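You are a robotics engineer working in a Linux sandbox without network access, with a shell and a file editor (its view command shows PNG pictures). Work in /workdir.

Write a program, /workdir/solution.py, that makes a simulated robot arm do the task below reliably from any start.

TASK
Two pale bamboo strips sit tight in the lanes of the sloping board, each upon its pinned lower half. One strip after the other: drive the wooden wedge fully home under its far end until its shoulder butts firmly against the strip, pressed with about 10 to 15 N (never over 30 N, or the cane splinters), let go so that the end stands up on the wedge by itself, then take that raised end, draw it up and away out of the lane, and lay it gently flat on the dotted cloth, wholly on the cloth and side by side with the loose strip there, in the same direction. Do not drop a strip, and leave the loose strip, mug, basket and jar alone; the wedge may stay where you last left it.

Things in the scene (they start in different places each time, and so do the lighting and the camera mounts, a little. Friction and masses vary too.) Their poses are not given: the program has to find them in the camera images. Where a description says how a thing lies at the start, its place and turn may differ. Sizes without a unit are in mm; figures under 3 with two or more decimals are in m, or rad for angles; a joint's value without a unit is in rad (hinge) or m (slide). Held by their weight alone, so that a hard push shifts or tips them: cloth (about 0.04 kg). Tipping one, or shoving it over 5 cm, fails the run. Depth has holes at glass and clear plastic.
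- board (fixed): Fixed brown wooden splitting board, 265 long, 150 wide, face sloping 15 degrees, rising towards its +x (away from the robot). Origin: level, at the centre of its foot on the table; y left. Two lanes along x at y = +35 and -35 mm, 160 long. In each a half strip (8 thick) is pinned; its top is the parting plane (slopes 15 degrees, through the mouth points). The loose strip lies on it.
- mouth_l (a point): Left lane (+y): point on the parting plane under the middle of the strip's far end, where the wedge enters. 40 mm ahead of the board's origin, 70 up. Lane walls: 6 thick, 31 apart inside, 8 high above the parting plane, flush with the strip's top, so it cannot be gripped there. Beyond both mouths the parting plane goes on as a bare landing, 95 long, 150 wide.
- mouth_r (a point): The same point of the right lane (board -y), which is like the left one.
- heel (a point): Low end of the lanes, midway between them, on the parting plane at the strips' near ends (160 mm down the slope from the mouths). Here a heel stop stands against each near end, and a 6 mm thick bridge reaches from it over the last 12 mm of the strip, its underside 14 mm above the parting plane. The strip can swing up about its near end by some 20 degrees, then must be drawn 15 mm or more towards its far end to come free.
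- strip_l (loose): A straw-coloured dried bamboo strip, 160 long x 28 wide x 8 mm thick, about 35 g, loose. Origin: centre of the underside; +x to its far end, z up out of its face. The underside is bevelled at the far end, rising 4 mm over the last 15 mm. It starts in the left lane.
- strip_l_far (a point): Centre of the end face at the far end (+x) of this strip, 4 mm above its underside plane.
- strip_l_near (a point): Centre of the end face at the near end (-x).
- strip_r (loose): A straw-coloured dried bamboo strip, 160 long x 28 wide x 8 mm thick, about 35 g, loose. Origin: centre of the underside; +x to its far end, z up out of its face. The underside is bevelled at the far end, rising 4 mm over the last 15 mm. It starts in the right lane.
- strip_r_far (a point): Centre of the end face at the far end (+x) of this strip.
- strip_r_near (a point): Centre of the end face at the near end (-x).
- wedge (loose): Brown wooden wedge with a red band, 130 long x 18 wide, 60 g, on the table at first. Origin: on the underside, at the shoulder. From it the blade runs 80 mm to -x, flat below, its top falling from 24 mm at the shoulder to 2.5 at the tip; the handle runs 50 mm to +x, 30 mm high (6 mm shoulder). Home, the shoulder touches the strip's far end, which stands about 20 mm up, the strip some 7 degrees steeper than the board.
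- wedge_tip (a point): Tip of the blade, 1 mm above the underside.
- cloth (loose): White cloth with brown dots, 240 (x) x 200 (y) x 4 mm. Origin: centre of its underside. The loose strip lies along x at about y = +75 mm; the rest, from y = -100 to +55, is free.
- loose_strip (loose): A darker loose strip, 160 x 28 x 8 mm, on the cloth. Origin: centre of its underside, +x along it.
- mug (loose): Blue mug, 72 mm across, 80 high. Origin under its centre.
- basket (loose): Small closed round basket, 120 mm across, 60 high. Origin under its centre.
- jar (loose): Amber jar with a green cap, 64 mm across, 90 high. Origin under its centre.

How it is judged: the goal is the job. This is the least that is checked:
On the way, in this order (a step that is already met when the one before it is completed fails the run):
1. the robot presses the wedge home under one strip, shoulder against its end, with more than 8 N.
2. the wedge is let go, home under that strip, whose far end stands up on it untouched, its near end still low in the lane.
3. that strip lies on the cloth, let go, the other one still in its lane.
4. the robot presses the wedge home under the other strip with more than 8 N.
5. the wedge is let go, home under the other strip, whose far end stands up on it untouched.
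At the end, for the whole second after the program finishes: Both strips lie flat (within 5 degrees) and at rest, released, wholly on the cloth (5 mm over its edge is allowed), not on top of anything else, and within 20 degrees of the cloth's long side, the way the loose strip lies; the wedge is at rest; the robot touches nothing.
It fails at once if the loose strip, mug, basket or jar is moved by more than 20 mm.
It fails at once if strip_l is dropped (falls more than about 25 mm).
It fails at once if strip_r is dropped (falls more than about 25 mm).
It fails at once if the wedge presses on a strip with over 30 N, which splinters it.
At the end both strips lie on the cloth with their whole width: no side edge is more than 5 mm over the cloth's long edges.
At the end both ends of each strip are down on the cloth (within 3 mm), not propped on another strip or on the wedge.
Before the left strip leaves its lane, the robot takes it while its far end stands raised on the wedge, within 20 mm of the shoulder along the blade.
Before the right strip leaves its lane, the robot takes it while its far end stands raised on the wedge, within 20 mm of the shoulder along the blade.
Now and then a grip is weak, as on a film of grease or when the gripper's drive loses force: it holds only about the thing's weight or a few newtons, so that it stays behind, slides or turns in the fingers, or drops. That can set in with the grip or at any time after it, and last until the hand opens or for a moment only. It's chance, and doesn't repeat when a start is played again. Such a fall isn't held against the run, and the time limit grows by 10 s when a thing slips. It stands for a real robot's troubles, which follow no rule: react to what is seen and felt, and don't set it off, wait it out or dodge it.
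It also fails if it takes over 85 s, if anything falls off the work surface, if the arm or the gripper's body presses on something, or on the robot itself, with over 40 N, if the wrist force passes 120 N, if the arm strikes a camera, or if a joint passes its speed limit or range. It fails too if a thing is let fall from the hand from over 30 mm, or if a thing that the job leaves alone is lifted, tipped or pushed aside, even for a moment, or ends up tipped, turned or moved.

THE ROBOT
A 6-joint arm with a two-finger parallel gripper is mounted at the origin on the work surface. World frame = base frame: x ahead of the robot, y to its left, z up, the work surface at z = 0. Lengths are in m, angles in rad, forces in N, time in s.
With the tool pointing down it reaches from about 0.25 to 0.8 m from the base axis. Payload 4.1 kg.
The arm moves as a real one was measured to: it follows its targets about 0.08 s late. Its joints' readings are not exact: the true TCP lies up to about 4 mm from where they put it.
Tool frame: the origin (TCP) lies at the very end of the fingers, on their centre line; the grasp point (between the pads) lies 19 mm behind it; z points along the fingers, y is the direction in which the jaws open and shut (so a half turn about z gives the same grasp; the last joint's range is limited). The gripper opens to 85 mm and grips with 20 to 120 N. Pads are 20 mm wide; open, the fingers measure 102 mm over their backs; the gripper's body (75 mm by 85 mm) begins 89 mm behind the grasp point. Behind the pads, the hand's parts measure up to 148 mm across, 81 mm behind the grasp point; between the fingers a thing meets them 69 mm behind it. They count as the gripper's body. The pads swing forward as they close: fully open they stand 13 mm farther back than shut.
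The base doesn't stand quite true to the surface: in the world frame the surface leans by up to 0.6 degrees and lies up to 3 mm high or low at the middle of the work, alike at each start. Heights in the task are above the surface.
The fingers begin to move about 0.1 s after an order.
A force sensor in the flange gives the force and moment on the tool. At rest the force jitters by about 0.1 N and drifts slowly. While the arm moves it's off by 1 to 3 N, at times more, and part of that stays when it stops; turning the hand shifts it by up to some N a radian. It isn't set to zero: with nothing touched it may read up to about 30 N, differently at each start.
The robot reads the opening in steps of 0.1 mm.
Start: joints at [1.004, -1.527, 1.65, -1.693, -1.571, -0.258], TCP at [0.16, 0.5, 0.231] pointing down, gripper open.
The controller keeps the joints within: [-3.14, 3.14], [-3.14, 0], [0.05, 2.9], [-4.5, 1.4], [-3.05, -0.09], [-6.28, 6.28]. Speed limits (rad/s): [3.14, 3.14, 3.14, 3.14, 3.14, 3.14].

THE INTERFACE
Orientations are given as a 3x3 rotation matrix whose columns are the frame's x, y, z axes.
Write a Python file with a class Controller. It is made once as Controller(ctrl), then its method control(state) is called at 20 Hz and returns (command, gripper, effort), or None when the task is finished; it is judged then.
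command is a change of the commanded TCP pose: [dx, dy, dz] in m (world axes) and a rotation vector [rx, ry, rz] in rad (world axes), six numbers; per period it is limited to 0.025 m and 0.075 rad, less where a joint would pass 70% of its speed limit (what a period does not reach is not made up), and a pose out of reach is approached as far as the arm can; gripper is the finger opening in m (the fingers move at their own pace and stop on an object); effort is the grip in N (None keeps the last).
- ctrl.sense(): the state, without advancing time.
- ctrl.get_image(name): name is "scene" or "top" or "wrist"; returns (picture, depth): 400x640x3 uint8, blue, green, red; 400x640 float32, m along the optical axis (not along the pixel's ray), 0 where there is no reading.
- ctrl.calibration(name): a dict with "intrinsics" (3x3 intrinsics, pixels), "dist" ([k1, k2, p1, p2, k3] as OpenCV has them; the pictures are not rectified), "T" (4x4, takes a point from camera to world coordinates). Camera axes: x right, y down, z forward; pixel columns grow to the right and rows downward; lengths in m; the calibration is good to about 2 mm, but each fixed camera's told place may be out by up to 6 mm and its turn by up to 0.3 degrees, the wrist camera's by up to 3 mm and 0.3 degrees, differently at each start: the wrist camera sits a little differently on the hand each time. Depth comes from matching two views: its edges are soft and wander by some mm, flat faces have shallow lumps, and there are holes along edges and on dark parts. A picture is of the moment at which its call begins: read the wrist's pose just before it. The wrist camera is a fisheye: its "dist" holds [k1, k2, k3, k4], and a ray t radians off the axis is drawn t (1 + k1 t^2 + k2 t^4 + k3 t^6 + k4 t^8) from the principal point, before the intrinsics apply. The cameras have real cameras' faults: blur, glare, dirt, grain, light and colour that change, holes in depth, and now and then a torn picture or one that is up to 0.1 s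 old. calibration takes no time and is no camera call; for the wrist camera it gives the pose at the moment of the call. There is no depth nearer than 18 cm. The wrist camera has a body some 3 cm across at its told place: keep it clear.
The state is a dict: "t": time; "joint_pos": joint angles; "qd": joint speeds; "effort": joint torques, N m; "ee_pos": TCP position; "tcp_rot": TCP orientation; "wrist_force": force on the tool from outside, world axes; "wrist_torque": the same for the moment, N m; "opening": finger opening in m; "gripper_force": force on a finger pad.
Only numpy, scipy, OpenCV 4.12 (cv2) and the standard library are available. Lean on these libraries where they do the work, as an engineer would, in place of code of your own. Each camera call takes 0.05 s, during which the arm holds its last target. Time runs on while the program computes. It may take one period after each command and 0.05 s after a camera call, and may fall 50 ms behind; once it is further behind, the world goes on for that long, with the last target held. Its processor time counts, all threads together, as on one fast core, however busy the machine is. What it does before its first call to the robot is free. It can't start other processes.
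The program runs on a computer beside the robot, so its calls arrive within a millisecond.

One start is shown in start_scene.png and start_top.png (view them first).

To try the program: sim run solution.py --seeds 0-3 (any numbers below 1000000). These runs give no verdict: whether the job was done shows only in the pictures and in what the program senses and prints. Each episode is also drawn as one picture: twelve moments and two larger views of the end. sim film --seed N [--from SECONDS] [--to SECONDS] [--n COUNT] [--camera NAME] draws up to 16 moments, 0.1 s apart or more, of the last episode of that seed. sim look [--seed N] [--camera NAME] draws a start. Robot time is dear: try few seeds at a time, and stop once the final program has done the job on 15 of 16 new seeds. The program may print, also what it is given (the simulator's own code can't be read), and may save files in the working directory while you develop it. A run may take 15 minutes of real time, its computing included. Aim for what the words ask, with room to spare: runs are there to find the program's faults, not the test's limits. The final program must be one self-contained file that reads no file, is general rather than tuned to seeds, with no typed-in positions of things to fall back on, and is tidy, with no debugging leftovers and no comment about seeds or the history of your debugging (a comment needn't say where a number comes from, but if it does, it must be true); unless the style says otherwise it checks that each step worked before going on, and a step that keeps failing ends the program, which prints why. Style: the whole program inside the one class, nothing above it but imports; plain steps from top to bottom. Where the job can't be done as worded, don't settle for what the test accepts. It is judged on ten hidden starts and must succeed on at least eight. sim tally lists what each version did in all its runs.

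View /workdir/start_scene.png

View /workdir/start_top.png

```bash
cd /workdir; ls -la; sim --help; sim run --help; sim film --help; sim look --help; nproc; python3 -c "import cv2,scipy,numpy;print(cv2.__version__,scipy.__version__,numpy.__version__)"; python3 -c "import matplotlib"
```

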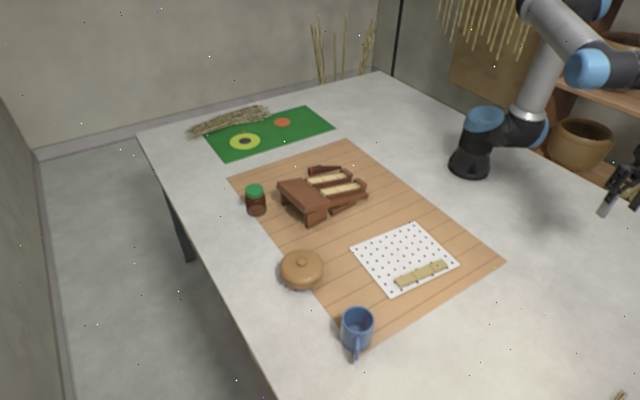

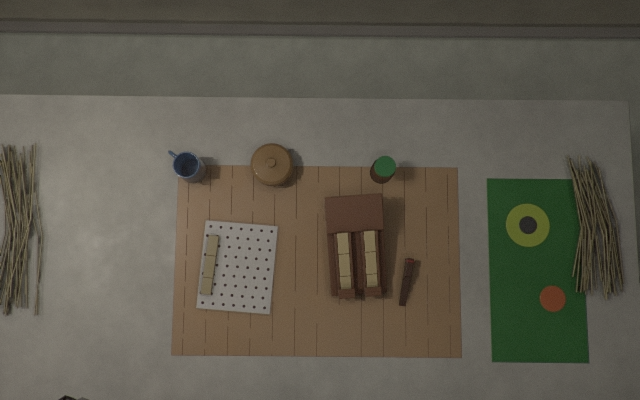

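```text
total 556
drwxr-xr-x  3 agent agent   4096 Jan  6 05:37 .
drwxr-xr-x 23 root  root    4096 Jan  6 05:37 ..
drwxr-xr-x  2 agent agent   4096 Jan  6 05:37 pics
-rw-r--r--  1 agent agent 253626 Jan  1  1970 start_scene.png
-rw-r--r--  1 agent agent 300825 Jan  1  1970 start_top.png
usage: sim [-h] {run,look,film,tally} ...

positional arguments:
  {run,look,film,tally}

options:
  -h, --help            show this help message and exit
usage: sim run [-h] [--seeds SEEDS] [--film] program

positional arguments:
  program

options:
  -h, --help     show this help message and exit
  --seeds SEEDS
  --film
usage: sim film [-h] [--seed SEED] [--from START] [--to STOP] [--n N]
                [--camera CAMERA]

options:
  -h, --help       show this help message and exit
  --seed SEED
  --from START
  --to STOP
  --n N
  --camera CAMERA
usage: sim look [-h] [--seed SEED] [--camera CAMERA]

options:
  -h, --help       show this help message and exit
  --seed SEED
  --camera CAMERA
4
4.12.0 1.16.1 2.3.5
Traceback (most recent call last):
  File "<string>", line 1, in <module>
    import matplotlib
ModuleNotFoundError: No module named 'matplotlib'
```

```bash
cd /workdir; mkdir -p d; cat > cap.py <<'E'
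import numpy as np, pickle, time, os
class Controller:
    def __init__(s,c): s.c=c
    def control(s,st):
        o={'st':st}
        for n in ['top','scene','wrist']:
            o[n]=(s.c.calibration(n),)+tuple(s.c.get_image(n))
        k=int(abs(o['top'][0]['T'][0][3])*1e6)
        pickle.dump(o,open(f'/workdir/d/cap_{k}.pkl','wb'))
        print(k)
        np.set_printoptions(precision=4,suppress=True)
        print(st)
        for n in ['top','scene','wrist']: print(n,o[n][0])
        return None
E
sim run cap.py --seeds 0-3; ls d pics
```

```text
seed 0: ran (1.45 s)
  peaks (forces smoothed over 0.04 s; joint_speed as a share of its limit): {'wrist_N': 0.02, 'joint_speed': 0.0}
  printed:
    495795
    {'t': 0.0, 'joint_pos': array([ 1.0039, -1.5271,  1.6496, -1.6932, -1.5708, -0.2581]), 'qd': array([ 0.0013, -0.0007, -0.0025, -0.0012, -0.0021, -0.0001]), 'effort': array([ -0.2143, -24.656 , -22.9603,  -2.5212,  -0.01  ,   0.0033]), 'ee_pos': array([0.1596, 0.5002, 0.2312]), 'tcp_rot': array([[ 0.3039,  0.9527, -0.0001],
           [ 0.9527, -0.3039, -0.0001],
           [-0.0001, -0.    , -1.    ]]), 'wrist_force': array([  4.2403,   8.0704, -13.5128]), 'wrist_torque': array([ 0.2033, -0.2551, -0.0874]), 'gripper_force': 0.0, 'opening': 0.08538699999999999}
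    top {'intrinsics': array([[493.2222,   0.    , 314.9444],
           [  0.    , 493.2222, 219.1667],
           [  0.    ,   0.    ,   1.    ]]), 'dist': array([0.0107, 0.    , 0.    , 0.    , 0.    ]), 'T': array([[-0.0073, -0.9948,  0.1015,  0.4958],
           [-1.    ,  0.0071, -0.0023, -0.0226],
           [ 0.0016, -0.1015, -0.9948,  1.3619],
           [ 0.    ,  0.    ,  0.    ,  1.    ]])}
    scene {'intrinsics': array([[390.05,   0.  , 321.43],
           [  0.  , 389.66, 200.47],
           [  0.  ,   0.  ,   1.  ]]), 'dist': array([-0.0533,  0.0613,  0.0001,  0.0002, -0.0203]), 'T': array([[-0.8274,  0.3737, -0.4192,  1.087 ],
           [ 0.5614,  0.5694, -0.6005,  0.6714],
           [ 0.0143, -0.7322, -0.6809,  0.8358],
           [ 0.    ,  0.    ,  0.    ,  1.    ]])}
    wrist {'intrinsics': array([[152.5 ,   0.  , 320.5 ],
           [  0.  , 152.2 , 197.15],
           [  0.  ,   0.  ,   1.  ]]), 'dist': array([ 0.1013, -0.0175,  0.    ,  0.    ]), 'T': array([[ 0.9526, -0.294 , -0.0784,  0.1735],
           [-0.3043, -0.9211, -0.243 ,  0.5778],
           [-0.0008,  0.2553, -0.9669,  0.4193],
           [ 0.    ,  0.    ,  0.    ,  1.    ]])}
seed 1: ran (1.45 s)
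  peaks (forces smoothed over 0.04 s; joint_speed as a share of its limit): {'wrist_N': 0.02, 'joint_speed': 0.0}
  printed:
    478447
    {'t': 0.0, 'joint_pos': array([ 1.0039, -1.5271,  1.6496, -1.6932, -1.5708, -0.2581]), 'qd': array([-0.0004,  0.0005, -0.0021, -0.0003,  0.0025,  0.002 ]), 'effort': array([ -0.2126, -24.6664, -22.9563,  -2.52  ,  -0.0012,   0.0075]), 'ee_pos': array([0.1596, 0.5002, 0.2312]), 'tcp_rot': array([[ 0.3039,  0.9527, -0.0001],
           [ 0.9527, -0.3039, -0.0001],
           [-0.0001, -0.    , -1.    ]]), 'wrist_force': array([ 1.1799, -7.7504, -3.486 ]), 'wrist_torque': array([-0.0769,  0.0346, -0.0861]), 'gripper_force': 0.0, 'opening': 0.08538699999999999}
    top {'intrinsics': array([[493.2222,   0.    , 314.9444],
           [  0.    , 493.2222, 219.1667],
           [  0.    ,   0.    ,   1.    ]]), 'dist': array([0.0107, 0.    , 0.    , 0.    , 0.    ]), 'T': array([[-0.0201, -0.9938,  0.1096,  0.4784],
           [-0.9998,  0.0203,  0.0012, -0.012 ],
           [-0.0035, -0.1096, -0.994 ,  1.3831],
           [ 0.    ,  0.    ,  0.    ,  1.    ]])}
    scene {'intrinsics': array([[390.05,   0.  , 321.43],
           [  0.  , 389.66, 200.47],
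           [  0.  ,   0.  ,   1.  ]]), 'dist': array([-0.0533,  0.0613,  0.0001,  0.0002, -0.0203]), 'T': array([[-0.8142,  0.3858, -0.4339,  1.0895],
           [ 0.5805,  0.5559, -0.595 ,  0.65  ],
           [ 0.0116, -0.7363, -0.6766,  0.7974],
           [ 0.    ,  0.    ,  0.    ,  1.    ]])}
    wrist {'intrinsics': array([[152.5 ,   0.  , 320.5 ],
           [  0.  , 152.2 , 197.15],
           [  0.  ,   0.  ,   1.  ]]), 'dist': array([ 0.1013, -0.0175,  0.    ,  0.    ]), 'T': array([[ 0.9526, -0.294 , -0.0784,  0.1735],
           [-0.3043, -0.9211, -0.243 ,  0.5778],
           [-0.0008,  0.2553, -0.9669,  0.4193],
           [ 0.    ,  0.    ,  0.    ,  1.    ]])}
seed 2: ran (1.45 s)
  peaks (forces smoothed over 0.04 s; joint_speed as a share of its limit): {'wrist_N': 0.02, 'joint_speed': 0.0}
  printed:
    489915
    {'t': 0.0, 'joint_pos': array([ 1.0039, -1.5271,  1.6496, -1.6932, -1.5708, -0.2581]), 'qd': array([-0.0007, -0.001 ,  0.0014,  0.0007,  0.0014, -0.0018]), 'effort': array([ -0.2143, -24.6734, -22.9606,  -2.5214,  -0.0093,  -0.0056]), 'ee_pos': array([0.1595, 0.5002, 0.2312]), 'tcp_rot': array([[ 0.3039,  0.9527, -0.0001],
           [ 0.9527, -0.3039, -0.0001],
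           [-0.0001, -0.    , -1.    ]]), 'wrist_force': array([ -0.3177,  -2.9068, -11.6114]), 'wrist_torque': array([ 0.0958,  0.1617, -0.0415]), 'gripper_force': 0.0, 'opening': 0.08538699999999999}
    top {'intrinsics': array([[493.2222,   0.    , 314.9444],
           [  0.    , 493.2222, 219.1667],
           [  0.    ,   0.    ,   1.    ]]), 'dist': array([0.0107, 0.    , 0.    , 0.    , 0.    ]), 'T': array([[ 0.0147, -0.9942,  0.1062,  0.4899],
           [-0.9996, -0.0171, -0.0217,  0.0049],
           [ 0.0234, -0.1058, -0.9941,  1.3883],
           [ 0.    ,  0.    ,  0.    ,  1.    ]])}
    scene {'intrinsics': array([[390.05,   0.  , 321.43],
           [  0.  , 389.66, 200.47],
           [  0.  ,   0.  ,   1.  ]]), 'dist': array([-0.0533,  0.0613,  0.0001,  0.0002, -0.0203]), 'T': array([[-0.8194,  0.3917, -0.4184,  1.1062],
           [ 0.573 ,  0.5432, -0.6137,  0.6776],
           [-0.0131, -0.7427, -0.6695,  0.8214],
           [ 0.    ,  0.    ,  0.    ,  1.    ]])}
    wrist {'intrinsics': array([[152.5 ,   0.  , 320.5 ],
           [  0.  , 152.2 , 197.15],
           [  0.  ,   0.  ,   1.  ]]), 'dist': array([ 0.1013, -0.0175,  0.    ,  0.    ]), 'T': array([[ 0.9526, -0.294 , -0.0784,  0.1735],
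           [-0.3043, -0.9211, -0.243 ,  0.5778],
           [-0.0008,  0.2553, -0.9669,  0.4193],
           [ 0.    ,  0.    ,  0.    ,  1.    ]])}
seed 3: ran (1.45 s)
  peaks (forces smoothed over 0.04 s; joint_speed as a share of its limit): {'wrist_N': 0.02, 'joint_speed': 0.0}
  printed:
    502951
    {'t': 0.0, 'joint_pos': array([ 1.0039, -1.5271,  1.6496, -1.6932, -1.5708, -0.2581]), 'qd': array([-0.001 ,  0.0012,  0.0002,  0.0011, -0.0005, -0.0013]), 'effort': array([ -0.2209, -24.6852, -22.9624,  -2.5125,  -0.0055,  -0.001 ]), 'ee_pos': array([0.1596, 0.5002, 0.2312]), 'tcp_rot': array([[ 0.3039,  0.9527, -0.0001],
           [ 0.9527, -0.3039, -0.0001],
           [-0.0001, -0.    , -1.    ]]), 'wrist_force': array([3.8265, 0.0296, 0.4452]), 'wrist_torque': array([-0.0051, -0.0496, -0.0203]), 'gripper_force': 0.0, 'opening': 0.08538699999999999}
    top {'intrinsics': array([[493.2222,   0.    , 314.9444],
           [  0.    , 493.2222, 219.1667],
           [  0.    ,   0.    ,   1.    ]]), 'dist': array([0.0107, 0.    , 0.    , 0.    , 0.    ]), 'T': array([[ 0.0233, -0.9966,  0.0791,  0.503 ],
           [-0.9997, -0.0227,  0.0085, -0.0119],
           [-0.0067, -0.0792, -0.9968,  1.3891],
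           [ 0.    ,  0.    ,  0.    ,  1.    ]])}
    scene {'intrinsics': array([[390.05,   0.  , 321.43],
           [  0.  , 389.66, 200.47],
           [  0.  ,   0.  ,   1.  ]]), 'dist': array([-0.0533,  0.0613,  0.0001,  0.0002, -0.0203]), 'T': array([[-0.8205,  0.3861, -0.4215,  1.1054],
           [ 0.5717,  0.5537, -0.6055,  0.6621],
           [-0.0004, -0.7378, -0.675 ,  0.8227],
           [ 0.    ,  0.    ,  0.    ,  1.    ]])}
    wrist {'intrinsics': array([[152.5 ,   0.  , 320.5 ],
           [  0.  , 152.2 , 197.15],
           [  0.  ,   0.  ,   1.  ]]), 'dist': array([ 0.1013, -0.0175,  0.    ,  0.    ]), 'T': array([[ 0.9526, -0.294 , -0.0784,  0.1735],
           [-0.3043, -0.9211, -0.243 ,  0.5778],
           [-0.0008,  0.2553, -0.9669,  0.4193],
           [ 0.    ,  0.    ,  0.    ,  1.    ]])}
4 run
d:
cap_478447.pkl
cap_489915.pkl
cap_495795.pkl
cap_502951.pkl

pics:
```

```bash
cd /workdir; cat > v.py <<'E'
import pickle,glob,cv2,numpy as np
a=[];b=[]
for f in ['495795','478447','489915','502951']:
    o=pickle.load(open(f'd/cap_{f}.pkl','rb'))
    cal,im,d=o['top']
    K=cal['intrinsics'];T=cal['T']
    v,u=np.mgrid[:400,:640]
    r=cv2.undistortPoints(np.stack([u,v],-1).reshape(-1,1,2).astype(np.float32),K,cal['dist']).reshape(400,640,2)
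    P=np.dstack([r*d[...,None],d])@T[:3,:3].T+T[:3,3]
    z=cv2.applyColorMap(np.clip((P[...,2]+.02)/.13*255,0,255).astype(np.uint8),cv2.COLORMAP_JET); z[d==0]=0
    a.append(np.hstack([cv2.resize(x[120:390,130:500],None,fx=2,fy=2,interpolation=cv2.INTER_CUBIC) for x in (im,z)]))
cv2.imwrite('a.png',np.vstack(a))
E
python3 v.py; for s in 4 5 6 7 8 9 10 11; do sim look --seed $s --camera top; done
```

View /workdir/a.png

```text
picture: /workdir/pics/look_1.png
picture: /workdir/pics/look_2.png
picture: /workdir/pics/look_3.png
picture: /workdir/pics/look_4.png
picture: /workdir/pics/look_5.png
picture: /workdir/pics/look_6.png
picture: /workdir/pics/look_7.png
picture: /workdir/pics/look_8.png
```

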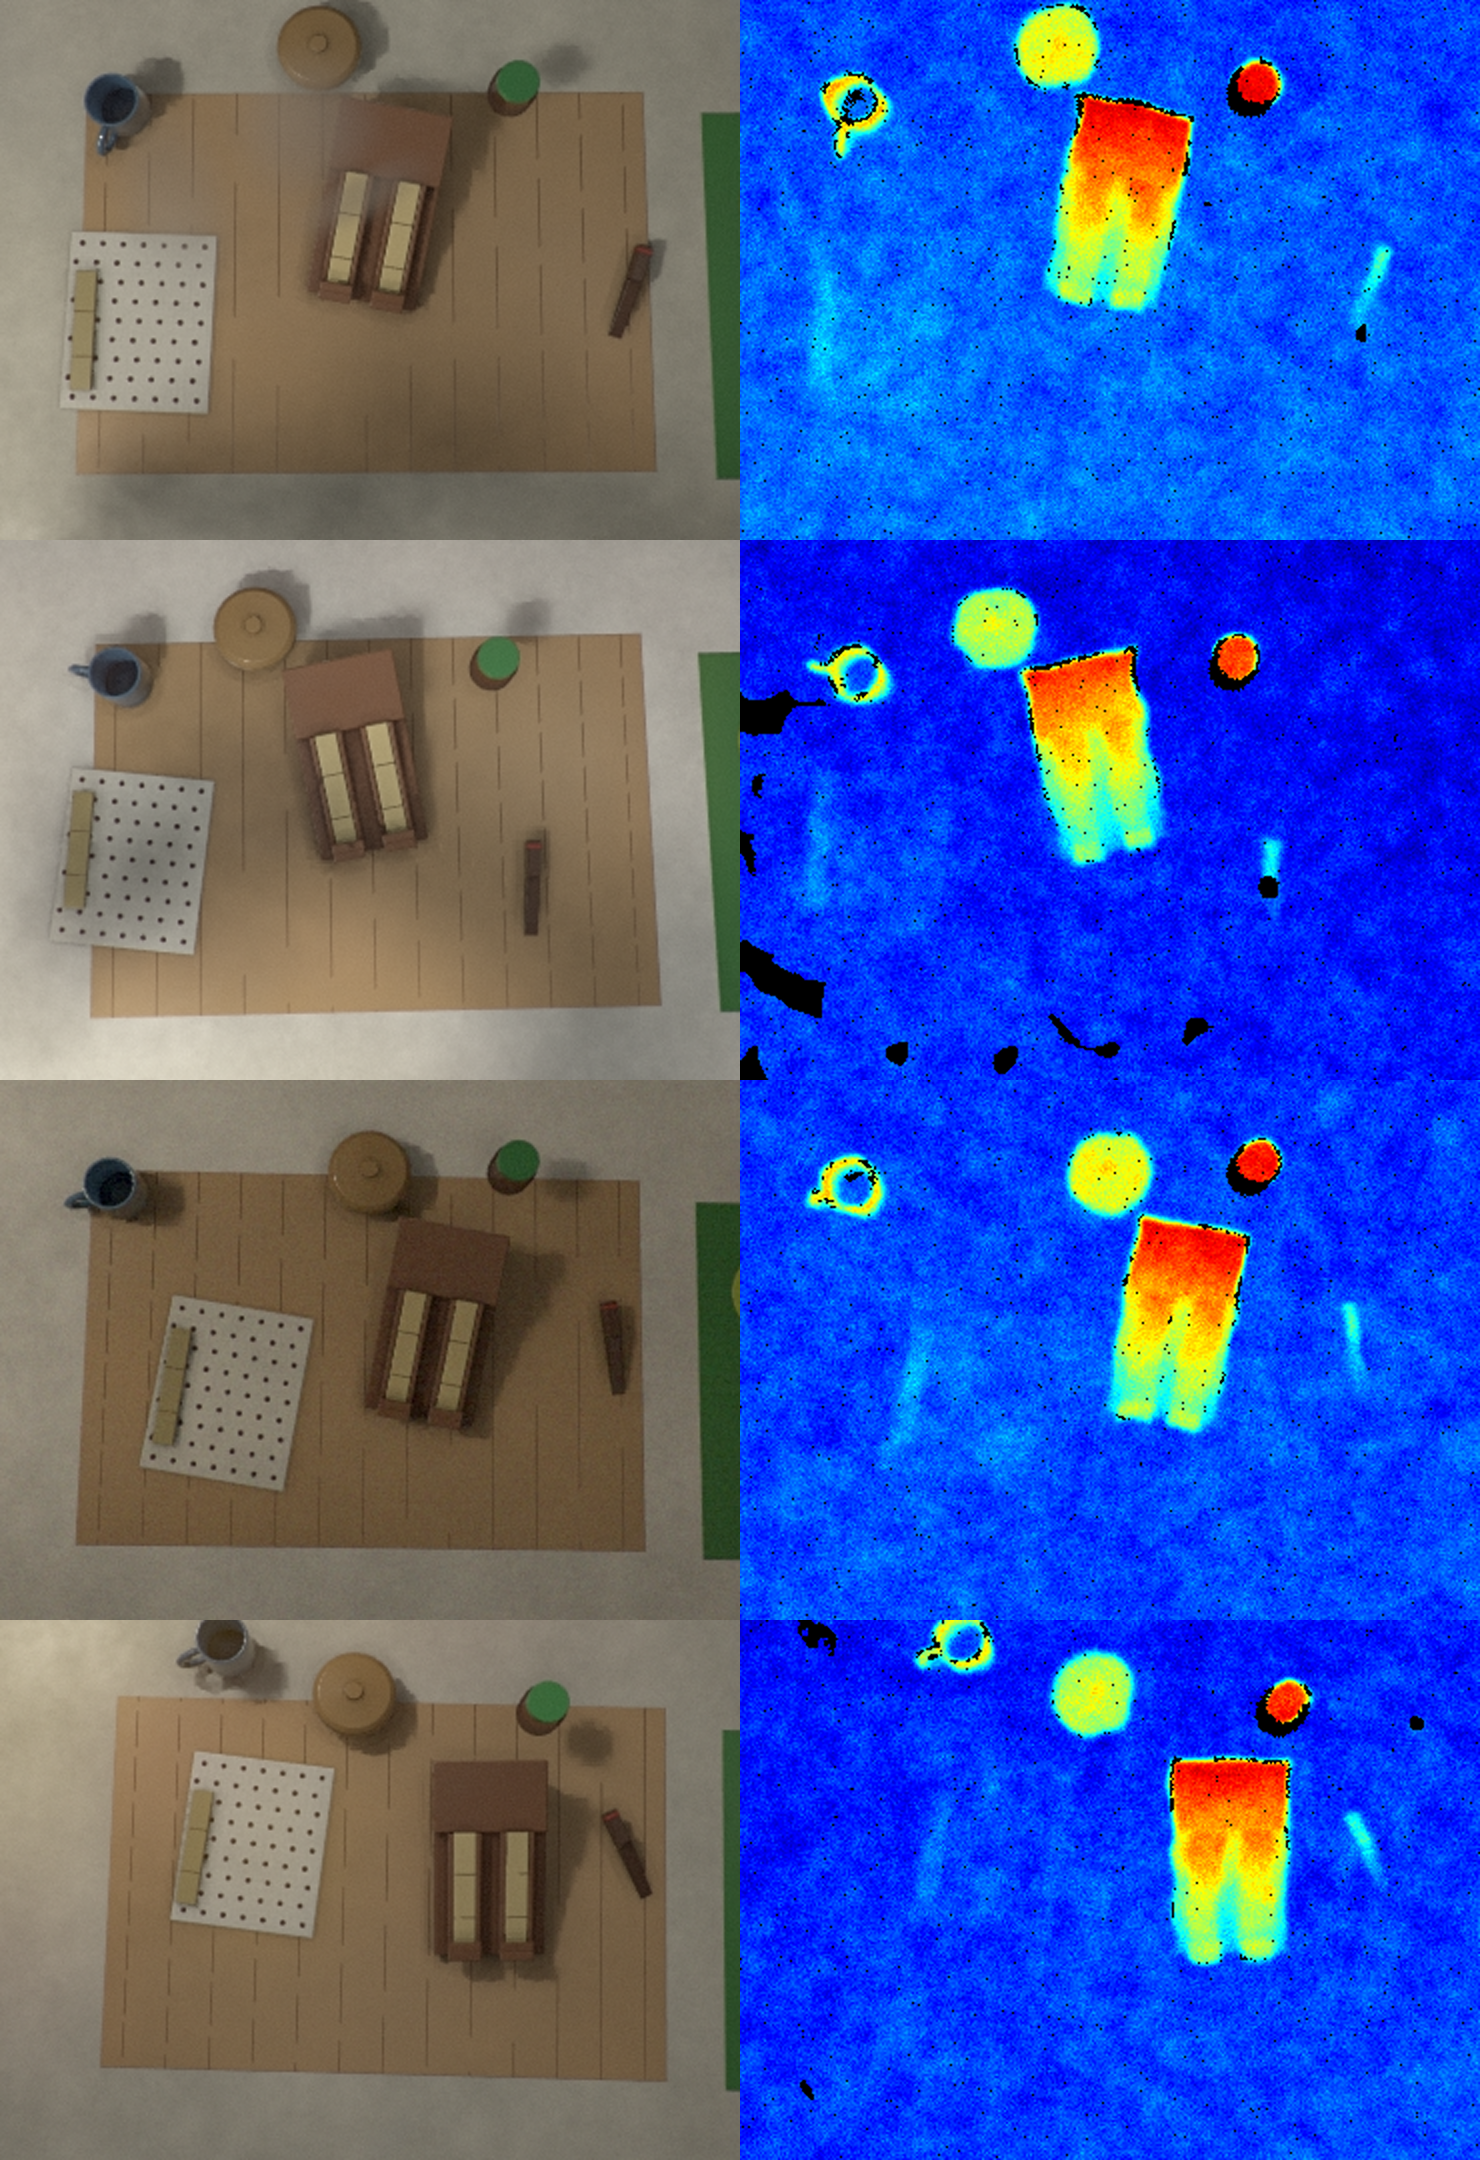

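```bash
cd /workdir; python3 -c "
import cv2,numpy as np
a=[cv2.imread(f'pics/look_{i}.png') for i in range(1,9)]
print(a[0].shape)
cv2.imwrite('a.png',np.vstack([np.hstack(a[i:i+2]) for i in range(0,8,2)]))"
```

View /workdir/a.png

```text
(400, 640, 3)
```

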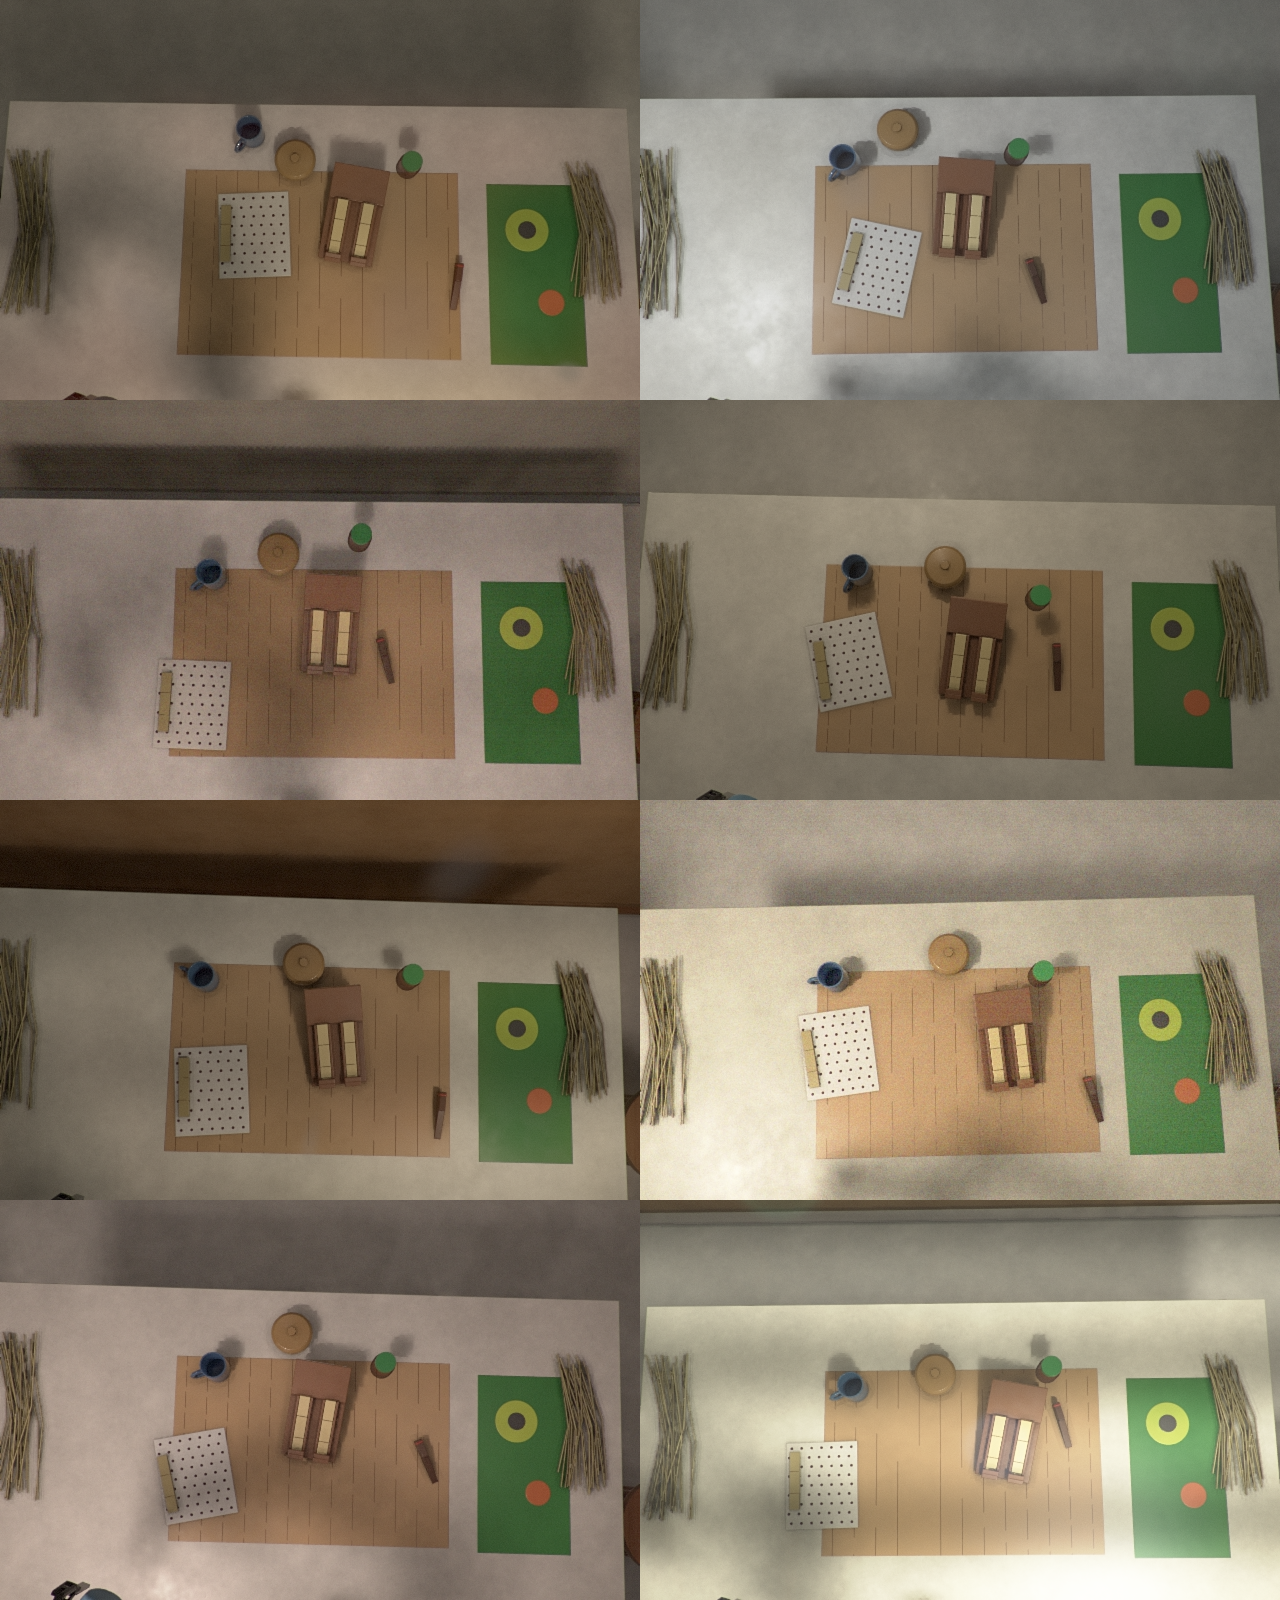

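```bash
cd /workdir; cat > base.py <<'E'
import cv2
import numpy as np
from scipy import ndimage
from scipy.optimize import least_squares
from scipy.spatial.transform import Rotation


class Controller:
    DT=0.05
    SLOPE=np.radians(15)
    def __init__(self, ctrl):
        self.ctrl=ctrl
        cv2.setNumThreads(1)
        self.rays={}
        self.steps=self.job()
        self.target=None
        self.opening,self.effort=0.045,60
    def control(self,state):
        self.state=state
        if self.target is None: self.target=self.hand()
        before=self.target.copy()
        try: next(self.steps)
        except StopIteration: return None
        turn=Rotation.from_matrix(self.target[:3,:3]@before[:3,:3].T).as_rotvec()
        return np.r_[self.target[:3,3]-before[:3,3],turn],self.opening,self.effort
    @staticmethod
    def pose(x=0.,y=0.,z=0.,yaw=0.,rise=0.,roll=0.):
        T=np.eye(4); T[:3,:3]=Rotation.from_euler('ZYX',[yaw,-rise,roll]).as_matrix(); T[:3,3]=x,y,z
        return T
    @staticmethod
    def apply(T,p): return np.asarray(p)@T[:3,:3].T+T[:3,3]
    def hand(self):
        T=np.eye(4);T[:3,:3]=self.state['tcp_rot'];T[:3,3]=self.state['ee_pos'];return T
    def look(self,name):
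        cal=self.ctrl.calibration(name)
        picture,depth=self.ctrl.get_image(name)
        K,dist=np.array(cal['intrinsics']),np.array(cal['dist'])
        if name not in self.rays:
            px=np.mgrid[:400,:640][::-1].transpose(1,2,0).reshape(-1,1,2).astype(np.float32)
            xy=(cv2.fisheye if name=='wrist' else cv2).undistortPoints(px,K,dist).reshape(400,640,2)
            self.rays[name]=np.dstack([xy,np.ones((400,640),np.float32)])
        T=np.array(cal['T'])
        ok=(depth>0)&(np.abs(self.rays[name]).max(2)<2)
        return dict(name=name,picture=picture,K=K,dist=dist,T=T,ok=ok,points=self.apply(T,self.rays[name][ok]*depth[ok][:,None]))
    def project(self,view,P):
        p=self.apply(np.linalg.inv(view['T']),P).reshape(-1,1,3)
        f=cv2.fisheye.projectPoints if view['name']=='wrist' else cv2.projectPoints
        return f(p,np.zeros(3),np.zeros(3),view['K'],view['dist'])[0].reshape(*np.shape(P)[:-1],2)
    def move(self,goal,speed=0.35,settle=3):
        start=self.target.copy()
        shift=goal[:3,3]-start[:3,3]
        turn=Rotation.from_matrix(goal[:3,:3]@start[:3,:3].T).as_rotvec()
        d=np.linalg.norm(shift)
        n=int(np.ceil(max(1.57*d/speed,1.57*np.linalg.norm(turn)/1.3,np.sqrt(5*d/1.5),0.1)/self.DT))
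        for i in range(1,n+1):
            s=(1-np.cos(np.pi*i/n))/2
            self.target[:3,3]=start[:3,3]+s*shift
            self.target[:3,:3]=Rotation.from_rotvec(s*turn).as_matrix()@start[:3,:3]
            yield
        for i in range(settle): yield
    def height_map(self,points,frame,half,cell):
        p=self.apply(np.linalg.inv(frame),points)
        n=[2*int(round(h/cell))+1 for h in half]
        ij=np.round(p[:,:2]/cell).astype(int)+np.array(n)//2
        ok=((ij>=0)&(ij<n)).all(1)
        k=ij[ok,0]*n[1]+ij[ok,1]
        cnt=np.bincount(k,minlength=n[0]*n[1]).reshape(n)
        s=np.bincount(k,p[ok,2],n[0]*n[1]).reshape(n)
        return (s/np.maximum(cnt,1)).astype(np.float32),cnt>0
    def table(self,view):
        p=view['points'][::13]
        p=p[(np.abs(p[:,2])<0.02)&(np.hypot(p[:,0],p[:,1])<0.85)]
        A=np.c_[p[:,:2],np.ones(len(p))]
        return least_squares(lambda c:A@c-p[:,2],np.zeros(3),lambda c:A.copy(),loss='cauchy',f_scale=0.002).x
E
cat > t1.py <<'E'
import pickle,glob,time
from base import *
class Fake:
    def __init__(s,o): s.o=o
    def calibration(s,n): return s.o[n][0]
    def get_image(s,n): return s.o[n][1:]
for f in ['495795','478447','489915','502951']:
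    c=Controller.__new__(Controller);c.rays={};c.ctrl=Fake(pickle.load(open(f'd/cap_{f}.pkl','rb')))
    v=c.look('top'); pl=c.table(v); P=v['points']; P[:,2]-=P[:,:2]@pl[:2]+pl[2]
    print(f,pl)
    H,ok=c.height_map(P,c.pose(.55),(.35,.55),.004)
    lab,n=ndimage.label(cv2.medianBlur(H,3)>.009)
    for i in range(1,n+1):
        ij=np.argwhere(lab==i)
        if len(ij)<20: continue
        xy=(ij-np.array(H.shape)//2)*.004+[.55,0]
        w,V=np.linalg.eigh(np.cov(xy.T))
        print(len(ij),xy.mean(0).round(3),np.sqrt(12*w).round(3),np.degrees(np.arctan(V[1,1]/V[0,1])).round(1),H[lab==i].max())
E
python3 t1.py
```

```text
495795 [-0.00438552  0.00142259  0.01080757]
172 [0.456 0.362] [0.026 0.126] -4.1 0.018006504
133 [ 0.519 -0.38 ] [0.02  0.107] -23.0 0.03226867
2709 [ 0.62  -0.036] [0.162 0.263] -12.9 0.09499856
251 [0.758 0.327] [0.088 0.101] 21.8 0.0656339
228 [ 0.784 -0.226] [0.058 0.066] -66.6 0.09356876
706 [0.842 0.047] [0.101 0.107] 76.6 0.063388035
478447 [-0.00795089  0.00551726  0.00284428]
170 [0.467 0.397] [0.026 0.127] -2.7 0.017375575
94 [ 0.463 -0.229] [0.028 0.053] -4.7 0.03548997
3507 [0.644 0.042] [0.17  0.406] 30.5 0.09814359
278 [0.722 0.344] [0.068 0.107] 74.2 0.06456467
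227 [ 0.739 -0.187] [0.053 0.076] -25.0 0.09690853
489915 [-2.50212961e-03  8.20553514e-05  6.40559488e-03]
175 [0.478 0.247] [0.024 0.127] -9.6 0.021165919
3612 [ 0.624 -0.095] [0.178 0.403] 15.7 0.0968701
141 [ 0.562 -0.365] [0.022 0.11 ] 6.2 0.03346153
358 [0.757 0.346] [0.085 0.104] 82.6 0.064752296
193 [ 0.796 -0.221] [0.05  0.061] -18.4 0.094919264
21 [ 0.835 -0.249] [0.012 0.04 ] 57.8 0.030095283
502951 [-0.0062277  -0.00346816  0.00572431]
46 [0.214 0.477] [0.028 0.028] 71.2 0.32944682
52 [0.263 0.331] [0.019 0.045] 73.8 0.5504446
2816 [ 0.561 -0.166] [0.163 0.275] 2.6 0.09764264
20 [0.506 0.256] [0.017 0.02 ] -62.8 0.013643466
61 [0.576 0.244] [0.019 0.083] -15.4 0.0130306445
129 [ 0.591 -0.352] [0.024 0.085] 24.2 0.03357024
778 [0.79  0.028] [0.105 0.114] -19.2 0.06618665
180 [ 0.774 -0.235] [0.045 0.064] -34.2 0.09398302
303 [0.854 0.224] [0.083 0.108] -73.9 0.06481024
```

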